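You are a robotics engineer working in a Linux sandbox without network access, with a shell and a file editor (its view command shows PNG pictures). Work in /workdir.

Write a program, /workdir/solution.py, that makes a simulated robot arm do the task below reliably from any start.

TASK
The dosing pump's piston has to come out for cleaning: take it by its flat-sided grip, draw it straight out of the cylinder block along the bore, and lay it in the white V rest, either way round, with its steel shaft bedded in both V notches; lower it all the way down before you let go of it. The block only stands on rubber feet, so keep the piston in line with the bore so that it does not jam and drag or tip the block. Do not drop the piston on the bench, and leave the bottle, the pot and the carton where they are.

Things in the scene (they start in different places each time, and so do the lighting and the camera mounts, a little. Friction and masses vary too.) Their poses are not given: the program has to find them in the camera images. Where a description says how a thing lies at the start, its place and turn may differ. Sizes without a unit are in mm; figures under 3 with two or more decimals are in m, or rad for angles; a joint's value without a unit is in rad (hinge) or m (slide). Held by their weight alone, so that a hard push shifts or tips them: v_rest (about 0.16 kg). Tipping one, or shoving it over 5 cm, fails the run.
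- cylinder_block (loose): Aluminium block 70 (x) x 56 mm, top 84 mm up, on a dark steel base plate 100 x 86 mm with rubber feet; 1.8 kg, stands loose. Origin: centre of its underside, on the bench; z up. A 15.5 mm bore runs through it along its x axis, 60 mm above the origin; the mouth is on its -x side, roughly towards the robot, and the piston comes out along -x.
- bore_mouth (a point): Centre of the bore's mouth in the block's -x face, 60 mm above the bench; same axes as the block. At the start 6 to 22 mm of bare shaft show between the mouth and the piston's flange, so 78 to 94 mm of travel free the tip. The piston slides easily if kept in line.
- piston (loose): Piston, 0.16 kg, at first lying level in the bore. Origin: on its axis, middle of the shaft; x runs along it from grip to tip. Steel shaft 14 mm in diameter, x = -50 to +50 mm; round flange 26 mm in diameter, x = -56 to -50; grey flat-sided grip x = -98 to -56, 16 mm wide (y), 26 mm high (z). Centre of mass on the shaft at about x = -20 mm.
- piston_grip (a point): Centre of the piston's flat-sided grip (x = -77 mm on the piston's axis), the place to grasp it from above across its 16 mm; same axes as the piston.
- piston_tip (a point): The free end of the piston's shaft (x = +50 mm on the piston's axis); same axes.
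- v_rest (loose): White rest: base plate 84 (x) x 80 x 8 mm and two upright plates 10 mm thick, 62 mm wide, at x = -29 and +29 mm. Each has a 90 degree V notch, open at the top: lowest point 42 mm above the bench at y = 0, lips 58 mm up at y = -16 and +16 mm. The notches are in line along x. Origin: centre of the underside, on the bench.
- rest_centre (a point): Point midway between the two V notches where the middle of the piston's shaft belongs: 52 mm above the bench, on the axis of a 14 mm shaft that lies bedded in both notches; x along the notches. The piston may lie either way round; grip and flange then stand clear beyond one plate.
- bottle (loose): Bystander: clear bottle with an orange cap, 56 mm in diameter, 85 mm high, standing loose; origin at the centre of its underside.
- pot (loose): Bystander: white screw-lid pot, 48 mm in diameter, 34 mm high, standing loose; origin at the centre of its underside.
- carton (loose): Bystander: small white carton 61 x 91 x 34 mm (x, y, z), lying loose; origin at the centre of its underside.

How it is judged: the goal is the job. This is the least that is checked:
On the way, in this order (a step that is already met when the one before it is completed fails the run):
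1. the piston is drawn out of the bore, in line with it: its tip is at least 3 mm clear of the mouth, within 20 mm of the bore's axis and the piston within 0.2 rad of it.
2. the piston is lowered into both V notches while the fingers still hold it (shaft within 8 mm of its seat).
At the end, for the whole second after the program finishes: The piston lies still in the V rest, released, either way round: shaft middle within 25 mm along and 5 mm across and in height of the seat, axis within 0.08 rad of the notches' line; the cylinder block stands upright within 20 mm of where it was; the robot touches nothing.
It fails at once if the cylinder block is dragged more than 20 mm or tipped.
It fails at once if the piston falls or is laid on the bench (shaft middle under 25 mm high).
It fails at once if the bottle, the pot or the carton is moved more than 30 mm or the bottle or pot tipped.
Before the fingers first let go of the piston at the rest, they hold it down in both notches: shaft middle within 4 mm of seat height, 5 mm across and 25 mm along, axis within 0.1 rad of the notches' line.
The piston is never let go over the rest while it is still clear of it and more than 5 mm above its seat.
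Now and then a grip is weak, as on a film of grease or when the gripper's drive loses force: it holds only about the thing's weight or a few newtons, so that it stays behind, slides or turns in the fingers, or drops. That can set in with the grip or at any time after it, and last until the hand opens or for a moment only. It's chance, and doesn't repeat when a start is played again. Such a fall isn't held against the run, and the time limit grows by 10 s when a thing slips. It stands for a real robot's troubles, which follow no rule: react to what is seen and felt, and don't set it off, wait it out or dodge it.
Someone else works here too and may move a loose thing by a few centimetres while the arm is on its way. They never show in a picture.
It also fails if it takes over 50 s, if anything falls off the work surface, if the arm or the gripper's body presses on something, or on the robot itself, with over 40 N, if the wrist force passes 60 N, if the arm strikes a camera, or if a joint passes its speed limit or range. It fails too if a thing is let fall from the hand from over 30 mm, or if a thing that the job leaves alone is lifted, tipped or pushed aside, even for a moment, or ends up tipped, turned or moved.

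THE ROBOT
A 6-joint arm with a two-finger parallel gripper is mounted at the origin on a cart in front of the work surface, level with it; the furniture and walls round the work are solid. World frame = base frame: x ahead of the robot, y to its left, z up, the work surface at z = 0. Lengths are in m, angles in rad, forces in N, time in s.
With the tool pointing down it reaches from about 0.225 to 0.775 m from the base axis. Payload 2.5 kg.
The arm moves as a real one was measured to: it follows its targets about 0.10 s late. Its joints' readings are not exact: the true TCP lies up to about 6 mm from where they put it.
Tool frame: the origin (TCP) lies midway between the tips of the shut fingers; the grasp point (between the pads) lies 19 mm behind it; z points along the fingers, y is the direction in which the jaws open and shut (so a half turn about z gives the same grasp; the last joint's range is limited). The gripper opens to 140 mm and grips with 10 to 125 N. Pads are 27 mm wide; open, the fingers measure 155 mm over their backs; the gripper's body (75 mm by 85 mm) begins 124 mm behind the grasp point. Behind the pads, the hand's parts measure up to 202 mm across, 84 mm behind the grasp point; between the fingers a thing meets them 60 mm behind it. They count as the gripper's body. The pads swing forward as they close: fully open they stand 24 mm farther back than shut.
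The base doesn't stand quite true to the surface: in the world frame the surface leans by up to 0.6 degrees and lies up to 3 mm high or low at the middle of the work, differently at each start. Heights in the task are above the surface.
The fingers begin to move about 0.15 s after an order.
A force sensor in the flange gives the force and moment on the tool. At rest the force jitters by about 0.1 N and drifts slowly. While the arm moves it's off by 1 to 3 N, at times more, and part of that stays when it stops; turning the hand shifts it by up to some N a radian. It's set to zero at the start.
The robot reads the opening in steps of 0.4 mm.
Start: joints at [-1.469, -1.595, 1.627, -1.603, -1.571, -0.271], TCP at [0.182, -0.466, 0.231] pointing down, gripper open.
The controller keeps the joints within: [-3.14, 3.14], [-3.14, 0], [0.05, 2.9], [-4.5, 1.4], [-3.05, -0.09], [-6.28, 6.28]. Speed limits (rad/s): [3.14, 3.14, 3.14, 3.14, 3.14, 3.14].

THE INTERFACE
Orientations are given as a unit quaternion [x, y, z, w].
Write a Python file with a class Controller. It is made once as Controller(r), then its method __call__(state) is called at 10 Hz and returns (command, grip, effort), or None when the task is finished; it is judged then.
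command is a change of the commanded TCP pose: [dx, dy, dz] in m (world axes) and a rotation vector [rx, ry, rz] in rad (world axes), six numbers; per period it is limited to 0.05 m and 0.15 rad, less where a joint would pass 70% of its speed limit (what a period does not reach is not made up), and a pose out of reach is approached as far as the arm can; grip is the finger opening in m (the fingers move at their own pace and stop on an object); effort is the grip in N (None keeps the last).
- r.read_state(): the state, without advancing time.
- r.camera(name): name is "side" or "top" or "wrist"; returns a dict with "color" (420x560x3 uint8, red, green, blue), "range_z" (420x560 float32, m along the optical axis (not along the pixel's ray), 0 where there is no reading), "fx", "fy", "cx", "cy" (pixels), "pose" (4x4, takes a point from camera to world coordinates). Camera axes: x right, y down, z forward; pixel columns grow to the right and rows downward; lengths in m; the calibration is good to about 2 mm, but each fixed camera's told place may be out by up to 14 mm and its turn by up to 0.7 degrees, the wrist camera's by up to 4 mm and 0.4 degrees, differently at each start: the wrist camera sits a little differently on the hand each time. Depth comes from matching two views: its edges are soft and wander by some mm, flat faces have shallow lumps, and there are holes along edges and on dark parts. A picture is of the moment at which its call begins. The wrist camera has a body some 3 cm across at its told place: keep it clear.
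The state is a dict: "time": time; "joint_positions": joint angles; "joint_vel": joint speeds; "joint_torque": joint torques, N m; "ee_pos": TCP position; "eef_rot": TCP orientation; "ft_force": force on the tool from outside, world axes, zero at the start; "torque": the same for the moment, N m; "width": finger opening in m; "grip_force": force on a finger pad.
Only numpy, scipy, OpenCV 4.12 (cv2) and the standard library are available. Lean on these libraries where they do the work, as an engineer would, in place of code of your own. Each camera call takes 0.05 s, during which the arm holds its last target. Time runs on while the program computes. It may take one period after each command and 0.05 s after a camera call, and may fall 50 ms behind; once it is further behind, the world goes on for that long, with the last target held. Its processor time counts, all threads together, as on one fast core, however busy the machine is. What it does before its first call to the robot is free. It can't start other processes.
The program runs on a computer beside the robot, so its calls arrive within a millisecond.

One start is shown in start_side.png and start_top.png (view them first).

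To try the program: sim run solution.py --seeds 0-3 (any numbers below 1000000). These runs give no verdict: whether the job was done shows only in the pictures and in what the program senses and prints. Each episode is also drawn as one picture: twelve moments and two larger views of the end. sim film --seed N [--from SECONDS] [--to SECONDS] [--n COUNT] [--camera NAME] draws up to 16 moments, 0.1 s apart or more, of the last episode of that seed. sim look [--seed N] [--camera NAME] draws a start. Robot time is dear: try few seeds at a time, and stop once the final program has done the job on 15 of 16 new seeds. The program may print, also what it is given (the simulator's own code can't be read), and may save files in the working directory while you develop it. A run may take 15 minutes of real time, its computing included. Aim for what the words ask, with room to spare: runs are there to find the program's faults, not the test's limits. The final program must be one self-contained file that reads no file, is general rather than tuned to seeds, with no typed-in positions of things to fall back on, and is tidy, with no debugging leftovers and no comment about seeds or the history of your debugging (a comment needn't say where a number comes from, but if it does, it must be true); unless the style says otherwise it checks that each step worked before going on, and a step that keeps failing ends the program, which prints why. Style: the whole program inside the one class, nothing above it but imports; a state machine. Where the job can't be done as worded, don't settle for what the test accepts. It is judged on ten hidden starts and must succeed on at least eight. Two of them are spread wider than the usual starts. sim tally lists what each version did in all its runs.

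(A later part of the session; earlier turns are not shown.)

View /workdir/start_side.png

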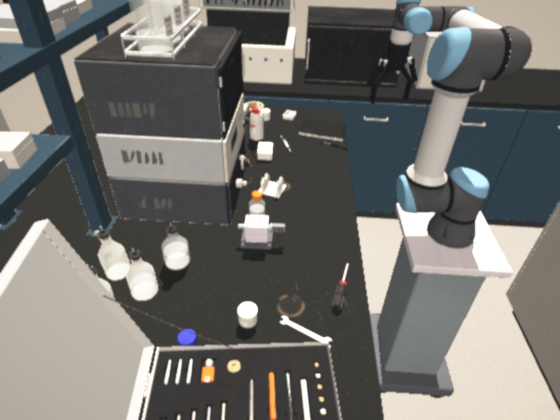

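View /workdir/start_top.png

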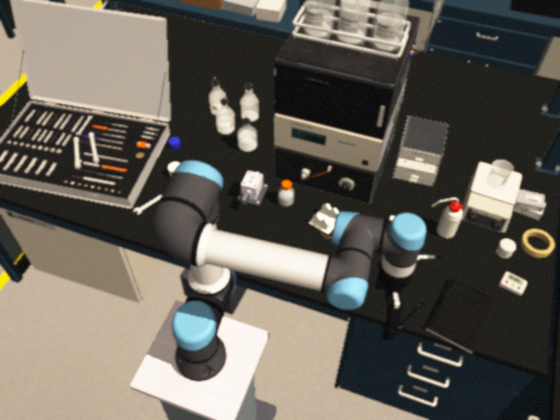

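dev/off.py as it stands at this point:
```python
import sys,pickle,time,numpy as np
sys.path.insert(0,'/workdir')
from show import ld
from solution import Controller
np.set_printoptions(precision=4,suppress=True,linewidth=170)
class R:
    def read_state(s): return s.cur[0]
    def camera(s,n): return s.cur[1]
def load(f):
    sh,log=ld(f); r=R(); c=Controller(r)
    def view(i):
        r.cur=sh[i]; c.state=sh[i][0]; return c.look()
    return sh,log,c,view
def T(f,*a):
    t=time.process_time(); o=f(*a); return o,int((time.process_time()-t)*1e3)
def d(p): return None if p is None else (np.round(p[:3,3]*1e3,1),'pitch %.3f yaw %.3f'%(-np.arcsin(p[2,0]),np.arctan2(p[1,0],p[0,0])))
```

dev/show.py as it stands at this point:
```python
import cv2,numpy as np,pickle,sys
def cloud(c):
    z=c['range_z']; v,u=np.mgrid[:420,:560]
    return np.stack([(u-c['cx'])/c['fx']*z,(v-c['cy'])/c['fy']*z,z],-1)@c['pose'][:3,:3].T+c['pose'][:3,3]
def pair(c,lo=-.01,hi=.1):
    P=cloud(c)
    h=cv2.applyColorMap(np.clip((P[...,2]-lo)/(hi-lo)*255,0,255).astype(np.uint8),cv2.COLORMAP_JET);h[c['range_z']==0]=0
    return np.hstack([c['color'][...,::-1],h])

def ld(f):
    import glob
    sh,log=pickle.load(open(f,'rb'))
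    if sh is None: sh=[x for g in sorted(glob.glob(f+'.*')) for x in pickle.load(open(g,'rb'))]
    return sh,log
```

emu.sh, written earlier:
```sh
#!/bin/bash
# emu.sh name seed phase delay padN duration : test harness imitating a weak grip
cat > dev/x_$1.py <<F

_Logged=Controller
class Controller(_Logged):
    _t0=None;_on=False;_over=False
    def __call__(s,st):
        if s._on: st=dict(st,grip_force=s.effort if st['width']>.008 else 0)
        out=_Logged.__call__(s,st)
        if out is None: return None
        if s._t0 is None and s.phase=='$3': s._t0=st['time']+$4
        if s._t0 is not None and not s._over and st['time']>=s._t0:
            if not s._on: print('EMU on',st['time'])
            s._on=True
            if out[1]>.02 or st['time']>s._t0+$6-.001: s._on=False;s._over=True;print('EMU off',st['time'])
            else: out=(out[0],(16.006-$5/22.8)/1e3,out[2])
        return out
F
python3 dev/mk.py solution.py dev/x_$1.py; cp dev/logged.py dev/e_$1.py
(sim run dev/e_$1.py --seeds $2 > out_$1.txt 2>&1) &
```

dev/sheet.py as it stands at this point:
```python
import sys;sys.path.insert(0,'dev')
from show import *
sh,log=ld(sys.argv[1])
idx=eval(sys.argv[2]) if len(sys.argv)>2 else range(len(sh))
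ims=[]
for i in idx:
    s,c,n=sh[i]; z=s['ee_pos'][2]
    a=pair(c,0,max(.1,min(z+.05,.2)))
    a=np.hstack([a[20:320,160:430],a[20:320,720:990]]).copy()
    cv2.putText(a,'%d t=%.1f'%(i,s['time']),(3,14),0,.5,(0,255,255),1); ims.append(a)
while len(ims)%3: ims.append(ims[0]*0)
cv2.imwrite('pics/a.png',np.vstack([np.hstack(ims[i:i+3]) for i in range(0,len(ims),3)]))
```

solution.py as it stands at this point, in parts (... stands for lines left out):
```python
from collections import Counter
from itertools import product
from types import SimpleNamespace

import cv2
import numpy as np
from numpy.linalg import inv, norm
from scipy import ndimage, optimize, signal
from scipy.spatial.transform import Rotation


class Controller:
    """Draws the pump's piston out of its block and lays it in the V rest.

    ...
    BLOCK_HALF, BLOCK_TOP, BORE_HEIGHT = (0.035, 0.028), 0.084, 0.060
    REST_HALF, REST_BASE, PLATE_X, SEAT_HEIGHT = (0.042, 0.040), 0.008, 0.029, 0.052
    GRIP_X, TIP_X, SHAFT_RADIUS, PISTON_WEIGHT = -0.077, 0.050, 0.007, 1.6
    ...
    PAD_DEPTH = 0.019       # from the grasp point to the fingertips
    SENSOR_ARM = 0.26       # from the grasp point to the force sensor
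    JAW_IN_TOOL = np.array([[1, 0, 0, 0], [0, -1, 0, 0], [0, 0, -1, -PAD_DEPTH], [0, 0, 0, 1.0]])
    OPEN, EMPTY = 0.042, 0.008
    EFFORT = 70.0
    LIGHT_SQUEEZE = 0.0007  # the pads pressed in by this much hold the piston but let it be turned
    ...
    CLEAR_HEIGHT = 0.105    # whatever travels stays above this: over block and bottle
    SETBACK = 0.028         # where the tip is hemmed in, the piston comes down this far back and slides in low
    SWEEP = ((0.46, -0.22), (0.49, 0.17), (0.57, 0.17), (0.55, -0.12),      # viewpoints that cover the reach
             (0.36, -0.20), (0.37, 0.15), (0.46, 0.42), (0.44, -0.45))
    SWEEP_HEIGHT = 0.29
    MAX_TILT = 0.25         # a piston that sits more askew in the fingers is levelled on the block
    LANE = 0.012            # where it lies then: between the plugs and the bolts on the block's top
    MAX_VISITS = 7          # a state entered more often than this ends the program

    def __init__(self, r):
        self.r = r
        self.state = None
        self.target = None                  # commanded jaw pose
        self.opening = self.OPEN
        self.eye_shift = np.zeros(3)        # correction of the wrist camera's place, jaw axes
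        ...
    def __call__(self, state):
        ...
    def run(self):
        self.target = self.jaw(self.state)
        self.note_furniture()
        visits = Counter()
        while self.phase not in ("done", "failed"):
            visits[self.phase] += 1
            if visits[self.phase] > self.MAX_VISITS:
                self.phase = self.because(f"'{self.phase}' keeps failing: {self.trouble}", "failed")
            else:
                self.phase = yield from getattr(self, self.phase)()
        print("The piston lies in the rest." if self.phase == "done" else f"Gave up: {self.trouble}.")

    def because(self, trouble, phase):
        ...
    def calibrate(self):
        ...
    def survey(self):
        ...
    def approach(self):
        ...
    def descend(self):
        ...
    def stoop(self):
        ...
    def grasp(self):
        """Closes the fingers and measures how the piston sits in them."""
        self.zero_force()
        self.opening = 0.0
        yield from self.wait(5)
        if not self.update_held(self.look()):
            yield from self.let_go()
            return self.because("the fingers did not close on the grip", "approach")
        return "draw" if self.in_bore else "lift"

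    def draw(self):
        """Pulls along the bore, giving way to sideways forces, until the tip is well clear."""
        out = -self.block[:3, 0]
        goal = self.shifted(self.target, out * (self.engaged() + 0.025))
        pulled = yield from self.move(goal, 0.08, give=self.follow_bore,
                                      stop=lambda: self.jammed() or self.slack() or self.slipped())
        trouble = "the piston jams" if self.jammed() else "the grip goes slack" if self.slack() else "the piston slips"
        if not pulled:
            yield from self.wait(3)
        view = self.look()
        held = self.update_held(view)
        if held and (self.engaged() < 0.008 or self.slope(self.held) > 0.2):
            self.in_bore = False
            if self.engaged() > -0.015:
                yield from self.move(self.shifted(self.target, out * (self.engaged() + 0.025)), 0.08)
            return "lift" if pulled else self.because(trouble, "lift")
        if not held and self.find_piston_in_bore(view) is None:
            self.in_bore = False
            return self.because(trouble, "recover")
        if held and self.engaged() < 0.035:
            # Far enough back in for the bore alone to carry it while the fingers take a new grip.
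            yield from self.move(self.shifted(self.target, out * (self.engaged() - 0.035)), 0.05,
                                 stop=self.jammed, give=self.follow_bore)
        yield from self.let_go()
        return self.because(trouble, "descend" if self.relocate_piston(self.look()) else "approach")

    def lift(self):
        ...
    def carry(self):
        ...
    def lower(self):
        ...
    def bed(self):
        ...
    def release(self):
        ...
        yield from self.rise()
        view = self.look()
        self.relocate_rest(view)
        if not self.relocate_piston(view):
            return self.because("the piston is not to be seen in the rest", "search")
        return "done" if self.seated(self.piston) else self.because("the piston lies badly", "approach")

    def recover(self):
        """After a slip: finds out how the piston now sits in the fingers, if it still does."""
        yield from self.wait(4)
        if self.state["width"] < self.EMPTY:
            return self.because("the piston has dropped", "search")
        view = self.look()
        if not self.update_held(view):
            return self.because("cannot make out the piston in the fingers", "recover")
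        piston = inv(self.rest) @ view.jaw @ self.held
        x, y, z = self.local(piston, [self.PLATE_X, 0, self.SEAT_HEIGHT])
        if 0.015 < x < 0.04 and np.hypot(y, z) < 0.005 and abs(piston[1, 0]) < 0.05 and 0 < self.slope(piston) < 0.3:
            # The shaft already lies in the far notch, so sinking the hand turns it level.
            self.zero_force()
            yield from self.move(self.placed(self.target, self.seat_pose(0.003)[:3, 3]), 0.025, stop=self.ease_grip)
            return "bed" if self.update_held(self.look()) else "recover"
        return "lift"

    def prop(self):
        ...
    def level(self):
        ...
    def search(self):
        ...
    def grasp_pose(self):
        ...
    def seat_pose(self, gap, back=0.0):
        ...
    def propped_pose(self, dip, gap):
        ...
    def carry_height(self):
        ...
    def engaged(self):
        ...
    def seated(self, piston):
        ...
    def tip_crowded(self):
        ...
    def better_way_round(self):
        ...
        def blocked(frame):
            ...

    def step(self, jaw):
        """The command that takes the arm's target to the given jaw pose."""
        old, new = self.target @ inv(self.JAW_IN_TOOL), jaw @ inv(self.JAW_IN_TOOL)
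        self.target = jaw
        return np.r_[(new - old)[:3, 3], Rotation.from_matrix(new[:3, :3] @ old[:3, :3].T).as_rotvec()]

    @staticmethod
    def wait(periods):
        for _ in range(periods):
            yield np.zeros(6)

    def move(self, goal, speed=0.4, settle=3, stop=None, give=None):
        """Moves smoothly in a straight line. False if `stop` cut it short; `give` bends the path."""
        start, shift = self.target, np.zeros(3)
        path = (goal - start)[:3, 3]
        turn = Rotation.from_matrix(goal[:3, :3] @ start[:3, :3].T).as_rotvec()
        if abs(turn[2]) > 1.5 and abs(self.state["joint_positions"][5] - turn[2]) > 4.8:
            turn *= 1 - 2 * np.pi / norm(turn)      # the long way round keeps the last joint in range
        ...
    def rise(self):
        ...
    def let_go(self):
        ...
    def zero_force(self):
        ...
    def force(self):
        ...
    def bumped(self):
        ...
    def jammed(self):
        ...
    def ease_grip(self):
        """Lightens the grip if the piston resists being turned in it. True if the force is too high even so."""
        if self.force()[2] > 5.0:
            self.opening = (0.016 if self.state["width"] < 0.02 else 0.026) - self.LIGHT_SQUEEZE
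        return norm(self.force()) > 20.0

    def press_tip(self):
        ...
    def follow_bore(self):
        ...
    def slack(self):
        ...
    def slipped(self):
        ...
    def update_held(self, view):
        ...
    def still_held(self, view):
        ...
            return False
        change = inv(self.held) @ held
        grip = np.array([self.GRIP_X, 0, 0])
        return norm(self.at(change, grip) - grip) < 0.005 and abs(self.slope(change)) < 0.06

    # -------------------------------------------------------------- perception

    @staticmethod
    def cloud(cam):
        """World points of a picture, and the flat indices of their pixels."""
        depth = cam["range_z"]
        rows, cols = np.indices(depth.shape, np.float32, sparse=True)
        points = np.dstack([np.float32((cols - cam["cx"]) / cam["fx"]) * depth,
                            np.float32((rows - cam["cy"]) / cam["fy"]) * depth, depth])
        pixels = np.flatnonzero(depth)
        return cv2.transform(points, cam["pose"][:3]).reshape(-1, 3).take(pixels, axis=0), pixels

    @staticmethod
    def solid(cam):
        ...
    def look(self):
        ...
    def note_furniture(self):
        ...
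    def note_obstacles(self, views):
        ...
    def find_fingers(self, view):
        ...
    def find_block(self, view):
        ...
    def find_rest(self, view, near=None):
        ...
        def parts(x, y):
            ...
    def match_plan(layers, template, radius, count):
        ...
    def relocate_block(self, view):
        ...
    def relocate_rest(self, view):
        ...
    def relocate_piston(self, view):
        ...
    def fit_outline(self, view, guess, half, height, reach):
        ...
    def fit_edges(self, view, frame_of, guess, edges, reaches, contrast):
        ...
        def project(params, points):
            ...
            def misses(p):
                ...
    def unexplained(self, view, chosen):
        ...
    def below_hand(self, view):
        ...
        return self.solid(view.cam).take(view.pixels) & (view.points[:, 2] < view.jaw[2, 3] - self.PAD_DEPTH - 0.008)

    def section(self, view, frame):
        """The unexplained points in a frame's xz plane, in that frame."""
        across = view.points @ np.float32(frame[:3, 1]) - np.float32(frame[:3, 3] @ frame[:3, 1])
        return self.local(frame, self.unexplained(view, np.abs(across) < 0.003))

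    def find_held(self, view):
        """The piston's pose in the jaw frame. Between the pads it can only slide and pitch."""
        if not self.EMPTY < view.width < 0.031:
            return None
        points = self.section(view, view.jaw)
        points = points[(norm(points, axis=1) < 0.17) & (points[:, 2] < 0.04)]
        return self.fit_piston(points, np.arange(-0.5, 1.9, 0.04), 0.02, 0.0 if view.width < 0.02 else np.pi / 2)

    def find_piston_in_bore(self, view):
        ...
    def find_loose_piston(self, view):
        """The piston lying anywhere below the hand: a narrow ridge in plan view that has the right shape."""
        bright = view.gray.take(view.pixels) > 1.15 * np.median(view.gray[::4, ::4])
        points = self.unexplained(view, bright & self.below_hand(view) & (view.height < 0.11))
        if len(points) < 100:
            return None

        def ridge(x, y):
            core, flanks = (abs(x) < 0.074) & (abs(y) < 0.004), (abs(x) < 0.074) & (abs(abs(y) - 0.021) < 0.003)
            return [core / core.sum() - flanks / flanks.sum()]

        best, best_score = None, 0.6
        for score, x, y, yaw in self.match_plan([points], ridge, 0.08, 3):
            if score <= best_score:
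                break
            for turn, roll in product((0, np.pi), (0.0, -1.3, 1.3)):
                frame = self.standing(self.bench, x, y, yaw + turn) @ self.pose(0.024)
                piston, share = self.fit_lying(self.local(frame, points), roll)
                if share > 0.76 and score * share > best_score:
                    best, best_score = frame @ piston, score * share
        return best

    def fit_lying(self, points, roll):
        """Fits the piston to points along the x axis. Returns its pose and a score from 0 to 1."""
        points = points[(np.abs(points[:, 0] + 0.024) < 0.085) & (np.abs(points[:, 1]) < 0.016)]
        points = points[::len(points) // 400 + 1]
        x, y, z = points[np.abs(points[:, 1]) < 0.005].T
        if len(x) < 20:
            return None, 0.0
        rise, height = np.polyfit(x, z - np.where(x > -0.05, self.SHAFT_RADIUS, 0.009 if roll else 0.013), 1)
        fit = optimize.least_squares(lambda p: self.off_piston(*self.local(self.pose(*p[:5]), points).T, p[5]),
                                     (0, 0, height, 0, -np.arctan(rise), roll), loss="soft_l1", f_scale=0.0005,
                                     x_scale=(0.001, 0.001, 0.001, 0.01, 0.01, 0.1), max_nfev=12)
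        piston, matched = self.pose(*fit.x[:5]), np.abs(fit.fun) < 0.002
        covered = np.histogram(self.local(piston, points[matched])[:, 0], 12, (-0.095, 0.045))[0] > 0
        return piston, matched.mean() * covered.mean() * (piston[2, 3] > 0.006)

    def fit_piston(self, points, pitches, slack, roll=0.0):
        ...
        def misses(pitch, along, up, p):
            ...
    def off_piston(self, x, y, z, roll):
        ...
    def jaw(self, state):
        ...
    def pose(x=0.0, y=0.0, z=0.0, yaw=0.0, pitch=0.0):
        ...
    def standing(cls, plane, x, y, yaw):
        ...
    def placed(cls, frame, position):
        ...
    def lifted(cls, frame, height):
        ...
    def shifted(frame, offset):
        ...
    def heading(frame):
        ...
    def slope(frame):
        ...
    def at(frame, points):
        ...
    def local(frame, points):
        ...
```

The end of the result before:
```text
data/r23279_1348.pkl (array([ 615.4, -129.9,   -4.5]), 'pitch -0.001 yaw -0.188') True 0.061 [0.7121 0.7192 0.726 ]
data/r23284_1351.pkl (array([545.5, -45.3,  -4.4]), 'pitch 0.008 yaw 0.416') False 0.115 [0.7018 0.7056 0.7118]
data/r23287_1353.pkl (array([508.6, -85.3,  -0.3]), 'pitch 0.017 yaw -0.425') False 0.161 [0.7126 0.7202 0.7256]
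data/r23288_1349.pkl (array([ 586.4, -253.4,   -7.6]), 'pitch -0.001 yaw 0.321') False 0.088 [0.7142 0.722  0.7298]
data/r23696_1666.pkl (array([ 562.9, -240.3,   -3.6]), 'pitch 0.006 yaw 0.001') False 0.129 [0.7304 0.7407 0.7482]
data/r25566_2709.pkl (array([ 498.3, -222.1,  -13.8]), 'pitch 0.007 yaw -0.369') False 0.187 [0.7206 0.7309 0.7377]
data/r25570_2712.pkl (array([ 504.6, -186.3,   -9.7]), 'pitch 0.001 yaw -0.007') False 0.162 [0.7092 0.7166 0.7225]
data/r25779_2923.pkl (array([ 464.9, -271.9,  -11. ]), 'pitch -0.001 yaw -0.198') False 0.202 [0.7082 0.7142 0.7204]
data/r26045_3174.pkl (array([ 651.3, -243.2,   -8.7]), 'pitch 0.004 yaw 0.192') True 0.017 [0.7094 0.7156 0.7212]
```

```bash
cd /workdir; rm data/r260*; (source dev/emu.sh J 211 lower 2.0 1.75 99; sim run solution.py --seeds 211; wait); cat out_J.txt
```

```text
seed 211: stopped at 50.00 s: out of time (50.0 s, 4.08 s of it while the program computed)
  peaks (forces smoothed over 0.04 s; joint_speed as a share of its limit): {'wrist_N': 3.94, 'joint_speed': 0.35}; upsets: ['v_rest was moved 22 mm at 11.9 s']
  printed:
    18.7 s, release: the piston is not to be seen in the rest
    26.9 s, approach: the piston is not where it was
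    34.7 s, approach: the piston is not where it was
    42.6 s, approach: the piston is not where it was
seed 211 drawn, picture: /workdir/pics/film_53_211.png
1 run
seed 211: stopped at 50.00 s: out of time (50.0 s, 3.67 s of it while the program computed)
  peaks (forces smoothed over 0.04 s; joint_speed as a share of its limit): {'wrist_N': 3.94, 'joint_speed': 0.35}; upsets: ['v_rest was moved 22 mm at 11.9 s']
  printed:
       HELD 6.59 grasp [-0.3 -0.1] -0.001 0.0
       HELD 9.54 draw [-0.2 -0.3] 0.006 0.0
       HELD 10.59 lift [-0.1 -0.3] 0.004 0.0
       HELD 12.89 carry [-0.3 -0.3] 0.005 0.0
       HELD 13.94 lower [ 0.  -0.3] 0.005 0.0
    EMU on 14.8917
       HELD 15.54 lower [-1.1 -0.3] 0.043 0.0
    15.5 s, lower: the piston slips
       HELD 15.99 recover [-0.4 -0.4] 0.043 0.0
       HELD 16.54 recover [-1.1 -0.4] 0.034 0.0
       HELD 18.49 bed [-0.6 -0.3] -0.017 0.0
    EMU off 18.4917
    19.9 s, release: the piston is not to be seen in the rest
    27.8 s, approach: the piston is not where it was
    35.6 s, approach: the piston is not where it was
    43.5 s, approach: the piston is not where it was
    saved /workdir/data/r26261_3264.pkl
seed 211 drawn, picture: /workdir/pics/film_54_211.png
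1 run
```

```bash
cd /workdir; cat > dev/t11.py <<'E'
from off import *
import cv2
from show import pair
sh,log,c,view=load(sys.argv[1]); c.eye_shift-=c.find_fingers(view(1)); c.rest=c.find_rest(view(2)); c.block=c.find_block(view(4))
ts=[s[0]['time'] for s in sh]; i=int(np.searchsorted(ts,19.8))
fl=c.fit_lying; mp=c.match_plan
def a(*k): o=fl(*k); print('   ',o[1]); return o
def b(*k): o=mp(*k); print(np.round(o,3)); return o
c.fit_lying=a; c.match_plan=b
for k in (i,i+1,i+3,i+4):
    print(k,ts[k]); v=view(k); c.relocate_rest(v); print(d(c.find_loose_piston(v)))
cv2.imwrite('pics/b.png',np.vstack([pair(sh[k][1],0,.15) for k in (i,i+4)]))
E
python3 dev/t11.py data/r26261_3264.pkl
```

View /workdir/pics/b.png

```text
31 19.9417
[[ 0.768  0.673 -0.236  0.235]]
[[ 0.959  0.644 -0.242  0.15 ]
 [ 0.679  0.596 -0.251  0.15 ]
 [ 0.628  0.692 -0.239  0.087]]
    0.41361256544502617
    0.4162303664921466
    0.387434554973822
    0.4005235602094241
    0.31675392670157065
    0.4424083769633508
    0.5487804878048781
    0.5487804878048781
    0.6565040650406504
    0.5962059620596206
    0.5670731707317074
    0.556910569105691
    0.16074450084602368
    0.13176818950930627
    0.155668358714044
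    0.255922165820643
    0.18781725888324874
    0.1844331641285956
None
32 21.125
[[ 0.701  0.672 -0.234  0.235]]
[[ 0.987  0.645 -0.24   0.214]
 [ 0.672  0.597 -0.249  0.15 ]
 [ 0.654  0.693 -0.228  0.278]]
    0.13925729442970822
    0.14986737400530503
    0.14323607427055704
    0.1724137931034483
    0.17639257294429708
    0.1315207780725022
    0.4897058823529412
    0.6242647058823529
    0.6176470588235294
    0.4901960784313726
    0.4345588235294118
    0.4389705882352941
    0.13095238095238096
    0.1710758377425044
    0.06261022927689594
    0.17592592592592593
    0.20987654320987653
    0.2191358024691358
None
34 23.3667
[[ 0.738  0.672 -0.235  0.235]]
[[ 0.939  0.642 -0.242  0.15 ]
 [ 0.66   0.69  -0.23   0.278]
 [ 0.629  0.594 -0.251  0.15 ]]
    0.09681372549019608
    0.08946078431372549
    0.1161764705882353
    0.14558823529411766
    0.14705882352941177
    0.10294117647058824
    0.08785529715762273
    0.1124031007751938
    0.07924203273040481
    0.09560723514211886
    0.11304909560723514
    0.11972437553832901
    0.5587818696883853
    0.5609065155807366
    0.5609065155807366
    0.5035410764872521
    0.49929178470254953
    0.5460339943342776
None
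35 25.0333
[[ 0.661  0.672 -0.236  0.235]]
[[ 0.944  0.649 -0.241  0.214]
 [ 0.791  0.361  0.242  1.298]
 [ 0.664  0.601 -0.25   0.15 ]]
    0.13126843657817108
    0.11209439528023599
    0.07227138643067847
    0.07079646017699115
    0.14626352015732547
    0.19444444444444445
    0.6118866328257191
    0.6118866328257191
    0.6118866328257191
    0.0
    0.6747038917089679
    0.6429780033840947
    0.5397727272727273
    0.5340909090909092
    0.5340909090909092
    0.5075757575757576
    0.4962121212121212
    0.4905303030303031
None
```

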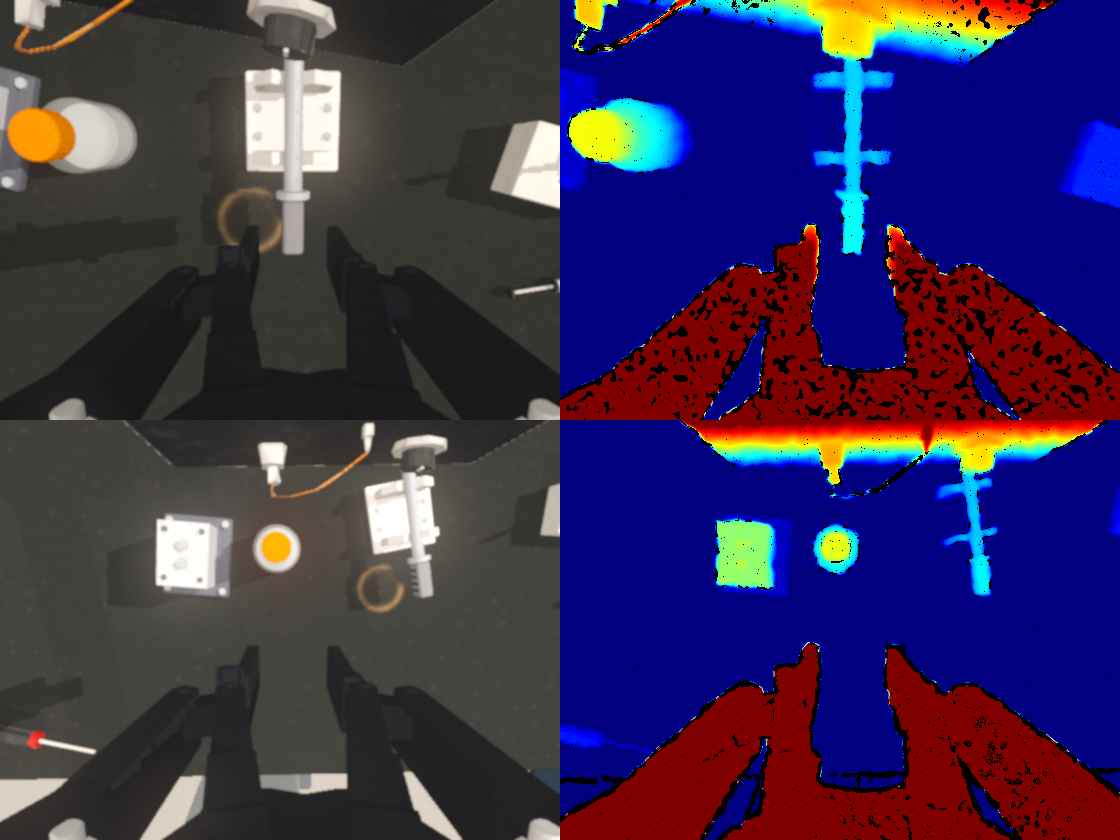

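```bash
cd /workdir; python3 - <<'E'
s=open('solution.py').read()
def rep(a,b):
    global s
    assert s.count(a)==1,a
    s=s.replace(a,b)
def between(a,b,new):
    global s
    i=s.index(a); j=s.index(b,i); s=s[:i]+new+s[j:]
rep("""        rise, height = np.polyfit(x, z - np.where(x > -0.05, self.SHAFT_RADIUS, 0.009 if roll else 0.013), 1)
""","""        rise, height = stats.siegelslopes(z - np.where(x > -0.05, self.SHAFT_RADIUS, 0.009 if roll else 0.013), x)
        points = points[np.abs(points[:, 2] - height - rise * points[:, 0]) < 0.02]
        if len(points) < 50:
            return None, 0.0
""")
rep("optimize, signal","optimize, signal, stats")
rep("best, best_score = None, 0.6","best, best_score = None, 0.68")
between("        yield from self.let_go()\n        yield from self.rise()\n        view","    def recover(self)",'''        roll = self.grip_roll(self.state["width"])
        yield from self.let_go()
        yield from self.rise()
        view = self.look()
        self.relocate_rest(view)
        piston, score = self.fit_lying(self.local(self.rest, self.unexplained(view, self.below_hand(view))), roll)
        if score > 0.6 and self.seated(self.rest @ piston):
            return "done"
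        return self.because("the piston has not stayed in its seat", "search")

''')
rep("0.02, 0.0 if view.width < 0.02 else np.pi / 2)","0.02, self.grip_roll(view.width))")
rep("""(0.016 if self.state["width"] < 0.02 else 0.026)""","""(0.026 if self.grip_roll(self.state["width"]) else 0.016)""")
rep("""    def find_held(self""",'''    @staticmethod
    def grip_roll(width):
        """The held grip's turn about the axis: a fallen piston may have been taken across its wide way."""
        return 0.0 if width < 0.02 else np.pi / 2

    def find_held(self''')
rep("    MAX_VISITS = 7          # a state entered more often than this ends the program\n","    MAX_VISITS, MAX_SEARCHES = 7, 3     # a state entered more often than this ends the program\n")
rep("""visits[self.phase] > self.MAX_VISITS:""","""visits[self.phase] > (self.MAX_SEARCHES if self.phase == "search" else self.MAX_VISITS):""")
open('solution.py','w').write(s)
E
cat > dev/t12.py <<'E'
from off import *
for f in sys.argv[1:]:
    sh,log,c,view=load(f); c.eye_shift-=c.find_fingers(view(1)); c.rest=c.find_rest(view(2)); c.block=c.find_block(view(4))
    ks=range(31,len(sh)) if '26261' in f else [len(sh)-1]
    fl=c.fit_lying; sc=[]
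    def a(*k): o=fl(*k); sc.append(o[1]); return o
    c.fit_lying=a
    for k in ks:
        v=view(k); c.relocate_rest(v); p,q=fl(c.local(c.rest,c.unexplained(v,c.below_hand(v))),0.); sc.clear(); o,t=T(c.find_loose_piston,v)
        print(f[5:11],k,round(q,2),p is not None and c.seated(c.rest@p),None if p is None else p[:3,3]*1e3,d(o),[round(float(max(sc[i:i+6])),2) for i in range(0,len(sc),6)],t)
E
python3 dev/t12.py data/r2[356]???_????.pkl
```

```text
r23279 33 0.99 True [ 2.3019 -0.0465 51.4447] (array([ 605.3, -112.2,   46. ]), 'pitch -0.003 yaw -0.191') [1.0] 298
r23284 31 0.99 True [ 3.4601  0.273  51.7492] (array([551.5, -46.1,  46.2]), 'pitch 0.008 yaw 0.433') [0.99] 301
r23287 32 0.99 True [ 2.2119  0.4699 51.8399] (array([514.8, -87.6,  50.7]), 'pitch 0.014 yaw -0.432') [0.99] 311
r23288 37 0.99 True [ 2.8845  0.264  51.2549] (array([ 589.6, -254.8,   43.7]), 'pitch -0.005 yaw 0.322') [0.99] 281
r23696 29 0.99 True [ 2.5702  0.3255 51.3316] (array([ 545.3, -251.7,   48.1]), 'pitch 0.009 yaw 0.004') [0.99] 322
r25566 29 0.99 True [ 2.1769 -0.1471 51.9262] (array([ 476. , -214.4,   38.8]), 'pitch 0.004 yaw -0.375') [0.99] 314
r25570 29 0.99 True [ 2.8569  0.4942 51.7164] (array([ 509.9, -204.2,   42.3]), 'pitch 0.001 yaw 0.005') [0.99] 313
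r25779 32 0.99 True [ 2.4477  0.2762 51.805 ] (array([ 459.1, -250.1,   41.6]), 'pitch -0.003 yaw -0.196') [0.98] 306
r26261 31 0.98 True [-0.6358  0.3714 51.606 ] (array([ 666.3, -237.8,   44. ]), 'pitch 0.006 yaw 0.171') [0.99] 302
r26261 32 0.88 True [-0.4042 -0.5194 51.5349] (array([ 669.8, -236.9,   43. ]), 'pitch -0.002 yaw 0.160') [0.9] 347
r26261 33 0.63 True [-1.2954 -0.018  51.2007] None [] 318
r26261 34 0.9 True [-1.1057  0.1348 51.2183] (array([ 668.6, -236.2,   44.4]), 'pitch 0.002 yaw 0.211') [0.91] 208
r26261 35 0.91 True [-1.9788 -0.3152 51.6165] (array([ 670.7, -237. ,   42.1]), 'pitch -0.001 yaw 0.178') [0.9] 318
r26261 36 0.94 True [-1.2136 -1.1701 51.3486] (array([ 669.5, -236.9,   41.1]), 'pitch 0.007 yaw 0.195') [0.94] 317
r26261 37 0.98 True [ 0.0296  0.2703 51.54  ] (array([ 666.6, -237.9,   44. ]), 'pitch 0.008 yaw 0.176') [0.98] 316
r26261 38 0.89 True [ 0.658   0.0028 51.4935] (array([ 671.6, -236.1,   43.1]), 'pitch 0.004 yaw 0.194') [0.91] 354
r26261 39 0.7 True [-2.4465  1.8321 51.3446] None [0.7] 380
r26261 40 0.9 True [-1.5072  0.5422 51.2759] (array([ 670.7, -235.7,   44.4]), 'pitch 0.006 yaw 0.179') [0.94] 297
r26261 41 0.92 True [-0.8598 -0.1222 51.4801] (array([ 673.7, -236.2,   42. ]), 'pitch 0.002 yaw 0.180') [0.93] 355
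r26261 42 0.94 True [-2.1023 -1.6871 51.6268] (array([ 672.1, -237.3,   41.2]), 'pitch 0.003 yaw 0.184') [0.92] 321
r26261 43 0.99 True [-4.2305  0.3762 51.5819] (array([ 667.2, -238. ,   44.2]), 'pitch 0.004 yaw 0.179') [0.99] 301
r26261 44 0.89 True [-0.2885  0.0606 51.6332] (array([ 668. , -237.1,   42.9]), 'pitch 0.001 yaw 0.188') [0.93] 358
r26261 45 0.71 True [-1.6238  1.2609 51.1121] None [0.6] 372
r26261 46 0.9 True [ 0.2042  0.5778 51.3947] (array([ 666. , -237. ,   44.3]), 'pitch 0.005 yaw 0.184') [0.92] 319
r26261 47 0.94 True [-1.0922 -0.1718 51.3174] (array([ 672.4, -236.8,   42.2]), 'pitch 0.000 yaw 0.183') [0.92] 361
r26261 48 0.92 True [-0.9556 -1.0873 51.3916] (array([ 672.7, -236.5,   41. ]), 'pitch 0.009 yaw 0.192') [0.93] 339
r26261 49 0.97 True [ 0.7324  0.2085 51.6346] (array([ 666.8, -238. ,   44.1]), 'pitch 0.005 yaw 0.169') [0.98] 302
r26261 50 0.9 True [ 0.2631  0.1307 51.3885] (array([ 666.6, -237.3,   42.9]), 'pitch 0.006 yaw 0.175') [0.94] 343
r26261 51 0.68 True [-0.5674  1.6271 51.2698] None [0.63] 378
r26261 52 0.86 True [-3.0181  0.1381 51.3671] (array([ 667.3, -236.8,   44.5]), 'pitch 0.003 yaw 0.174') [0.92] 313
r26261 53 0.9 True [-0.0232  0.1422 51.4226] (array([ 672.1, -236.3,   42.1]), 'pitch -0.003 yaw 0.181') [0.93] 324
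```

```bash
cd /workdir; rm data/r262*; awk 'length>120{print FNR": "length}' solution.py; (source dev/emu.sh C 18 carry 0.9 -20 99; sim run solution.py --seeds 211; wait); grep -v HELD out_C.txt
```

```text
seed 211: ran (20.0 s, 0.2 s of it while the program computed)
  peaks (forces smoothed over 0.04 s; joint_speed as a share of its limit): {'wrist_N': 3.94, 'joint_speed': 0.26}; upsets: ['v_rest was moved 22 mm at 11.8 s']
  printed:
    The piston lies in the rest.
seed 211 drawn, picture: /workdir/pics/film_55_211.png
1 run
seed 18: ran (30.92 s, 0.67 s of it while the program computed)
  peaks (forces smoothed over 0.04 s; joint_speed as a share of its limit): {'wrist_N': 5.38, 'joint_speed': 0.38}; upsets: ['v_rest was moved 35 mm at 23.2 s']
  printed:
    10.7 s, draw: the piston slips
    EMU on 12.7
    13.3 s, carry: the piston slips
    EMU off 13.3
    13.7 s, recover: the piston has dropped
    The piston lies in the rest.
    saved /workdir/data/r26399_3382.pkl
seed 18 drawn, picture: /workdir/pics/film_56_18.png
1 run
```

```bash
cd /workdir; md5sum solution.py; sim run solution.py --seeds 300-303; sim run solution.py --seeds 304-307
```

```text
9467611e24e0010e81c904d2984757c9  solution.py
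seed 300: ran (22.4 s, 0.6 s of it while the program computed)
  peaks (forces smoothed over 0.04 s; joint_speed as a share of its limit): {'wrist_N': 4.12, 'joint_speed': 0.37}; upsets: ['v_rest was moved 15 mm at 14.5 s']
  printed:
    The piston lies in the rest.
seed 301: ran (20.31 s, 0.26 s of it while the program computed)
  peaks (forces smoothed over 0.04 s; joint_speed as a share of its limit): {'wrist_N': 3.86, 'joint_speed': 0.46}; upsets: ['v_rest was moved 23 mm at 9.6 s']
  printed:
    The piston lies in the rest.
seed 302: ran (20.62 s, 0.23 s of it while the program computed)
  peaks (forces smoothed over 0.04 s; joint_speed as a share of its limit): {'wrist_N': 3.89, 'joint_speed': 0.29}; upsets: ['v_rest was moved 35 mm at 12.8 s']
  printed:
    The piston lies in the rest.
seed 303: ran (22.4 s, 0.2 s of it while the program computed)
  peaks (forces smoothed over 0.04 s; joint_speed as a share of its limit): {'wrist_N': 5.08, 'joint_speed': 0.29}
  printed:
    The piston lies in the rest.
seed 300 drawn, picture: /workdir/pics/film_60_300.png
seed 301 drawn, picture: /workdir/pics/film_60_301.png
seed 302 drawn, picture: /workdir/pics/film_60_302.png
seed 303 drawn, picture: /workdir/pics/film_60_303.png
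4 run
seed 304: ran (20.72 s, 0.23 s of it while the program computed)
  peaks (forces smoothed over 0.04 s; joint_speed as a share of its limit): {'wrist_N': 4.78, 'joint_speed': 0.29}
  printed:
    The piston lies in the rest.
seed 305: ran (23.57 s, 0.32 s of it while the program computed)
  peaks (forces smoothed over 0.04 s; joint_speed as a share of its limit): {'wrist_N': 3.71, 'joint_speed': 0.29}; upsets: ['v_rest was moved 32 mm at 14.3 s']
  printed:
    The piston lies in the rest.
seed 306: ran (20.6 s, 0.25 s of it while the program computed)
  peaks (forces smoothed over 0.04 s; joint_speed as a share of its limit): {'wrist_N': 4.04, 'joint_speed': 0.43}; upsets: ['v_rest was moved 31 mm at 5.3 s']
  printed:
    The piston lies in the rest.
seed 307: ran (21.16 s, 0.21 s of it while the program computed)
  peaks (forces smoothed over 0.04 s; joint_speed as a share of its limit): {'wrist_N': 5.35, 'joint_speed': 0.29}
  printed:
    The piston lies in the rest.
seed 304 drawn, picture: /workdir/pics/film_64_304.png
seed 305 drawn, picture: /workdir/pics/film_64_305.png
seed 306 drawn, picture: /workdir/pics/film_64_306.png
seed 307 drawn, picture: /workdir/pics/film_64_307.png
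4 run
```

```bash
cd /workdir; sim run solution.py --seeds 308-311; sim run solution.py --seeds 312-315
```

```text
seed 308: ran (23.52 s, 0.32 s of it while the program computed)
  peaks (forces smoothed over 0.04 s; joint_speed as a share of its limit): {'wrist_N': 5.07, 'joint_speed': 0.33}; upsets: ['v_rest was moved 21 mm at 15.3 s']
  printed:
    9.8 s, draw: the grip goes slack
    The piston lies in the rest.
seed 309: ran (21.75 s, 0.15 s of it while the program computed)
  peaks (forces smoothed over 0.04 s; joint_speed as a share of its limit): {'wrist_N': 4.7, 'joint_speed': 0.31}
  printed:
    7.6 s, draw: the grip goes slack
    The piston lies in the rest.
seed 310: ran (20.47 s, 0.23 s of it while the program computed)
  peaks (forces smoothed over 0.04 s; joint_speed as a share of its limit): {'wrist_N': 4.23, 'joint_speed': 0.31}
  printed:
    The piston lies in the rest.
seed 311: ran (21.17 s, 0.22 s of it while the program computed)
  peaks (forces smoothed over 0.04 s; joint_speed as a share of its limit): {'wrist_N': 4.66, 'joint_speed': 0.35}
  printed:
    The piston lies in the rest.
seed 308 drawn, picture: /workdir/pics/film_68_308.png
seed 309 drawn, picture: /workdir/pics/film_68_309.png
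seed 310 drawn, picture: /workdir/pics/film_68_310.png
seed 311 drawn, picture: /workdir/pics/film_68_311.png
4 run
seed 312: ran (20.61 s, 0.16 s of it while the program computed)
  peaks (forces smoothed over 0.04 s; joint_speed as a share of its limit): {'wrist_N': 3.9, 'joint_speed': 0.29}; upsets: ['v_rest was moved 31 mm at 12.9 s']
  printed:
    The piston lies in the rest.
seed 313: ran (21.72 s, 0.23 s of it while the program computed)
  peaks (forces smoothed over 0.04 s; joint_speed as a share of its limit): {'wrist_N': 5.49, 'joint_speed': 0.35}; upsets: ['v_rest was moved 16 mm at 2.4 s']
  printed:
    The piston lies in the rest.
seed 314: ran (20.84 s, 0.29 s of it while the program computed)
  peaks (forces smoothed over 0.04 s; joint_speed as a share of its limit): {'wrist_N': 5.16, 'joint_speed': 0.29}; upsets: ['v_rest was moved 18 mm at 13.0 s']
  printed:
    The piston lies in the rest.
seed 315: ran (25.11 s, 0.41 s of it while the program computed)
  peaks (forces smoothed over 0.04 s; joint_speed as a share of its limit): {'wrist_N': 4.52, 'joint_speed': 0.32}
  printed:
    10.2 s, draw: the grip goes slack
    The piston lies in the rest.
seed 312 drawn, picture: /workdir/pics/film_72_312.png
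seed 313 drawn, picture: /workdir/pics/film_72_313.png
seed 314 drawn, picture: /workdir/pics/film_72_314.png
seed 315 drawn, picture: /workdir/pics/film_72_315.png
4 run
```

```bash
cd /workdir; python3 -c "
import cv2,glob,numpy as np
ims=[]
for s in range(300,316):
    a=cv2.imread(glob.glob('pics/film_*_%d.png'%s)[0])[690:990,160:460].copy(); cv2.putText(a,str(s),(4,16),0,.55,(0,255,255),1); ims.append(a)
cv2.imwrite('pics/a.png',np.vstack([np.hstack(ims[i:i+4]) for i in range(0,16,4)]))"; md5sum solution.py; sim tally | tail -8; sim tally | awk -F'[:,]' '{for(i=1;i<=NF;i++) if($i~/ runs$/) n+=$i} END{print n" runs in all"}'; grep -n "print(\|seed\|open(" solution.py; head -12 solution.py; wc -l solution.py
```

View /workdir/pics/a.png

```text
9467611e24e0010e81c904d2984757c9  solution.py
version 26, dev/logged.py: 2 runs, on seeds 102-103; peak wrist force 6 N, highest fall 0 mm, largest shift of a thing to be left alone 0 mm
version 27, solution.py: 16 runs, on seeds 200-215; peak wrist force 10 N, highest fall 0 mm, largest shift of a thing to be left alone 0 mm
version 28, dev/logged.py: 1 runs, on seeds 206; peak wrist force 6 N, highest fall 0 mm, largest shift of a thing to be left alone 0 mm
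version 29, dev/logged.py: 1 runs, on seeds 211; peak wrist force 10 N, highest fall 0 mm, largest shift of a thing to be left alone 0 mm
version 30, solution.py: 1 runs, on seeds 211; peak wrist force 4 N, highest fall 0 mm, largest shift of a thing to be left alone 0 mm
version 31, dev/e_J.py: 1 runs, on seeds 211; peak wrist force 4 N, highest fall 0 mm, largest shift of a thing to be left alone 0 mm
version 32, solution.py as it stands: 17 runs, on seeds 211,300-315; peak wrist force 6 N, highest fall 0 mm, largest shift of a thing to be left alone 0 mm
version 33, dev/e_C.py: 1 runs, on seeds 18; peak wrist force 5 N, highest fall 62 mm, largest shift of a thing to be left alone 0 mm
72 runs in all
79:        print("The piston lies in the rest." if self.phase == "done" else f"Gave up: {self.trouble}.")
84:        print(f"{self.state['time']:.1f} s, {self.phase}: {trouble}")
from collections import Counter
from itertools import product
from types import SimpleNamespace

import cv2
import numpy as np
from numpy.linalg import inv, norm
from scipy import ndimage, optimize, signal, stats
from scipy.spatial.transform import Rotation


class Controller:
915 solution.py
```

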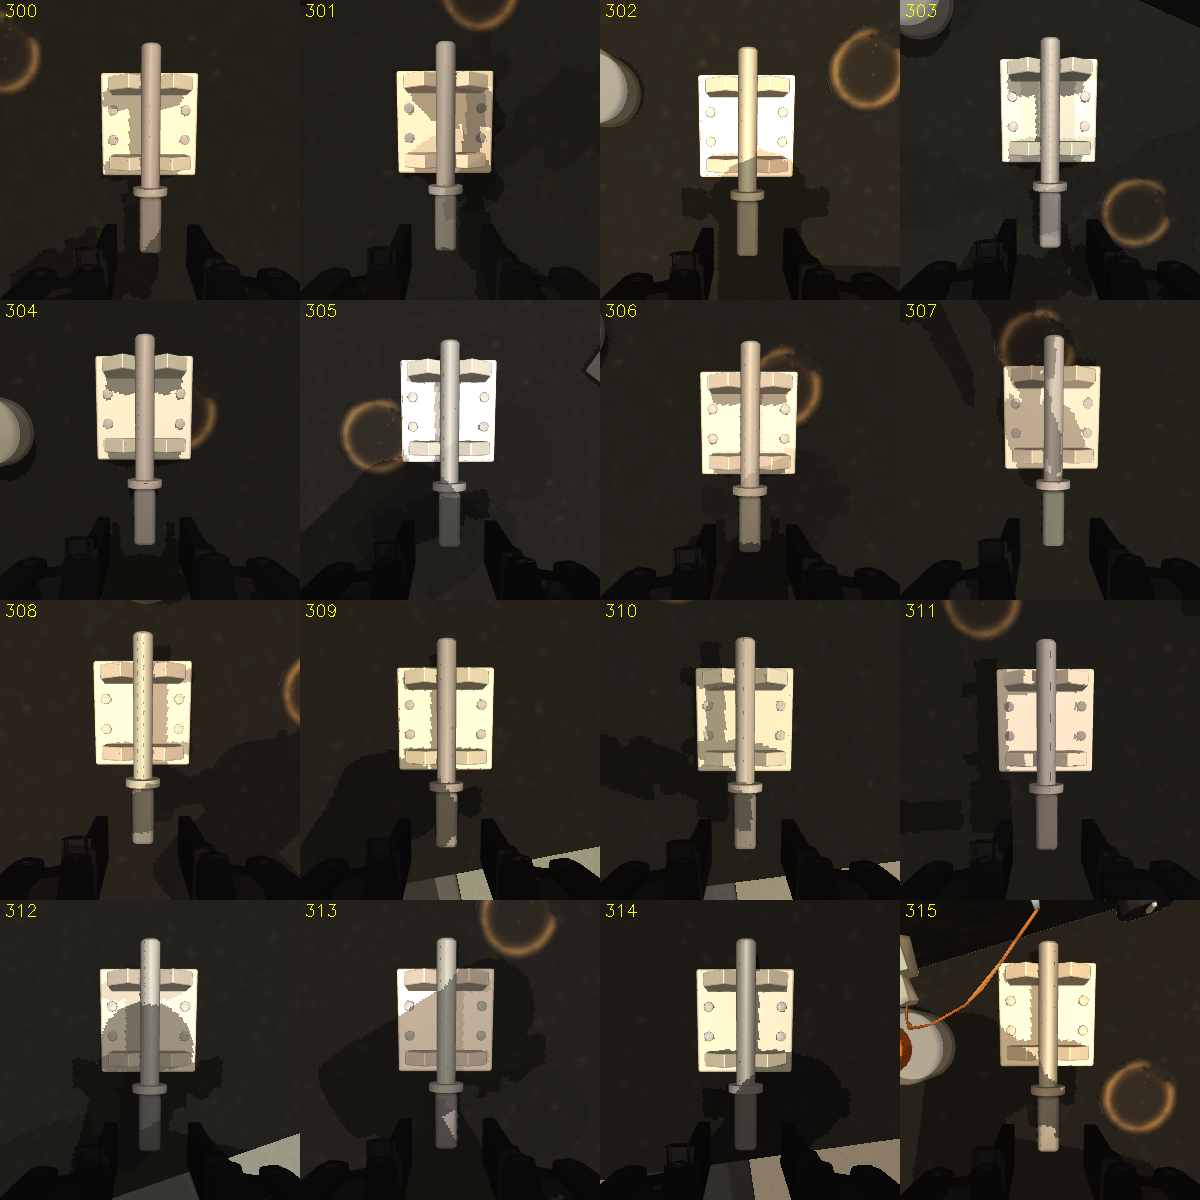

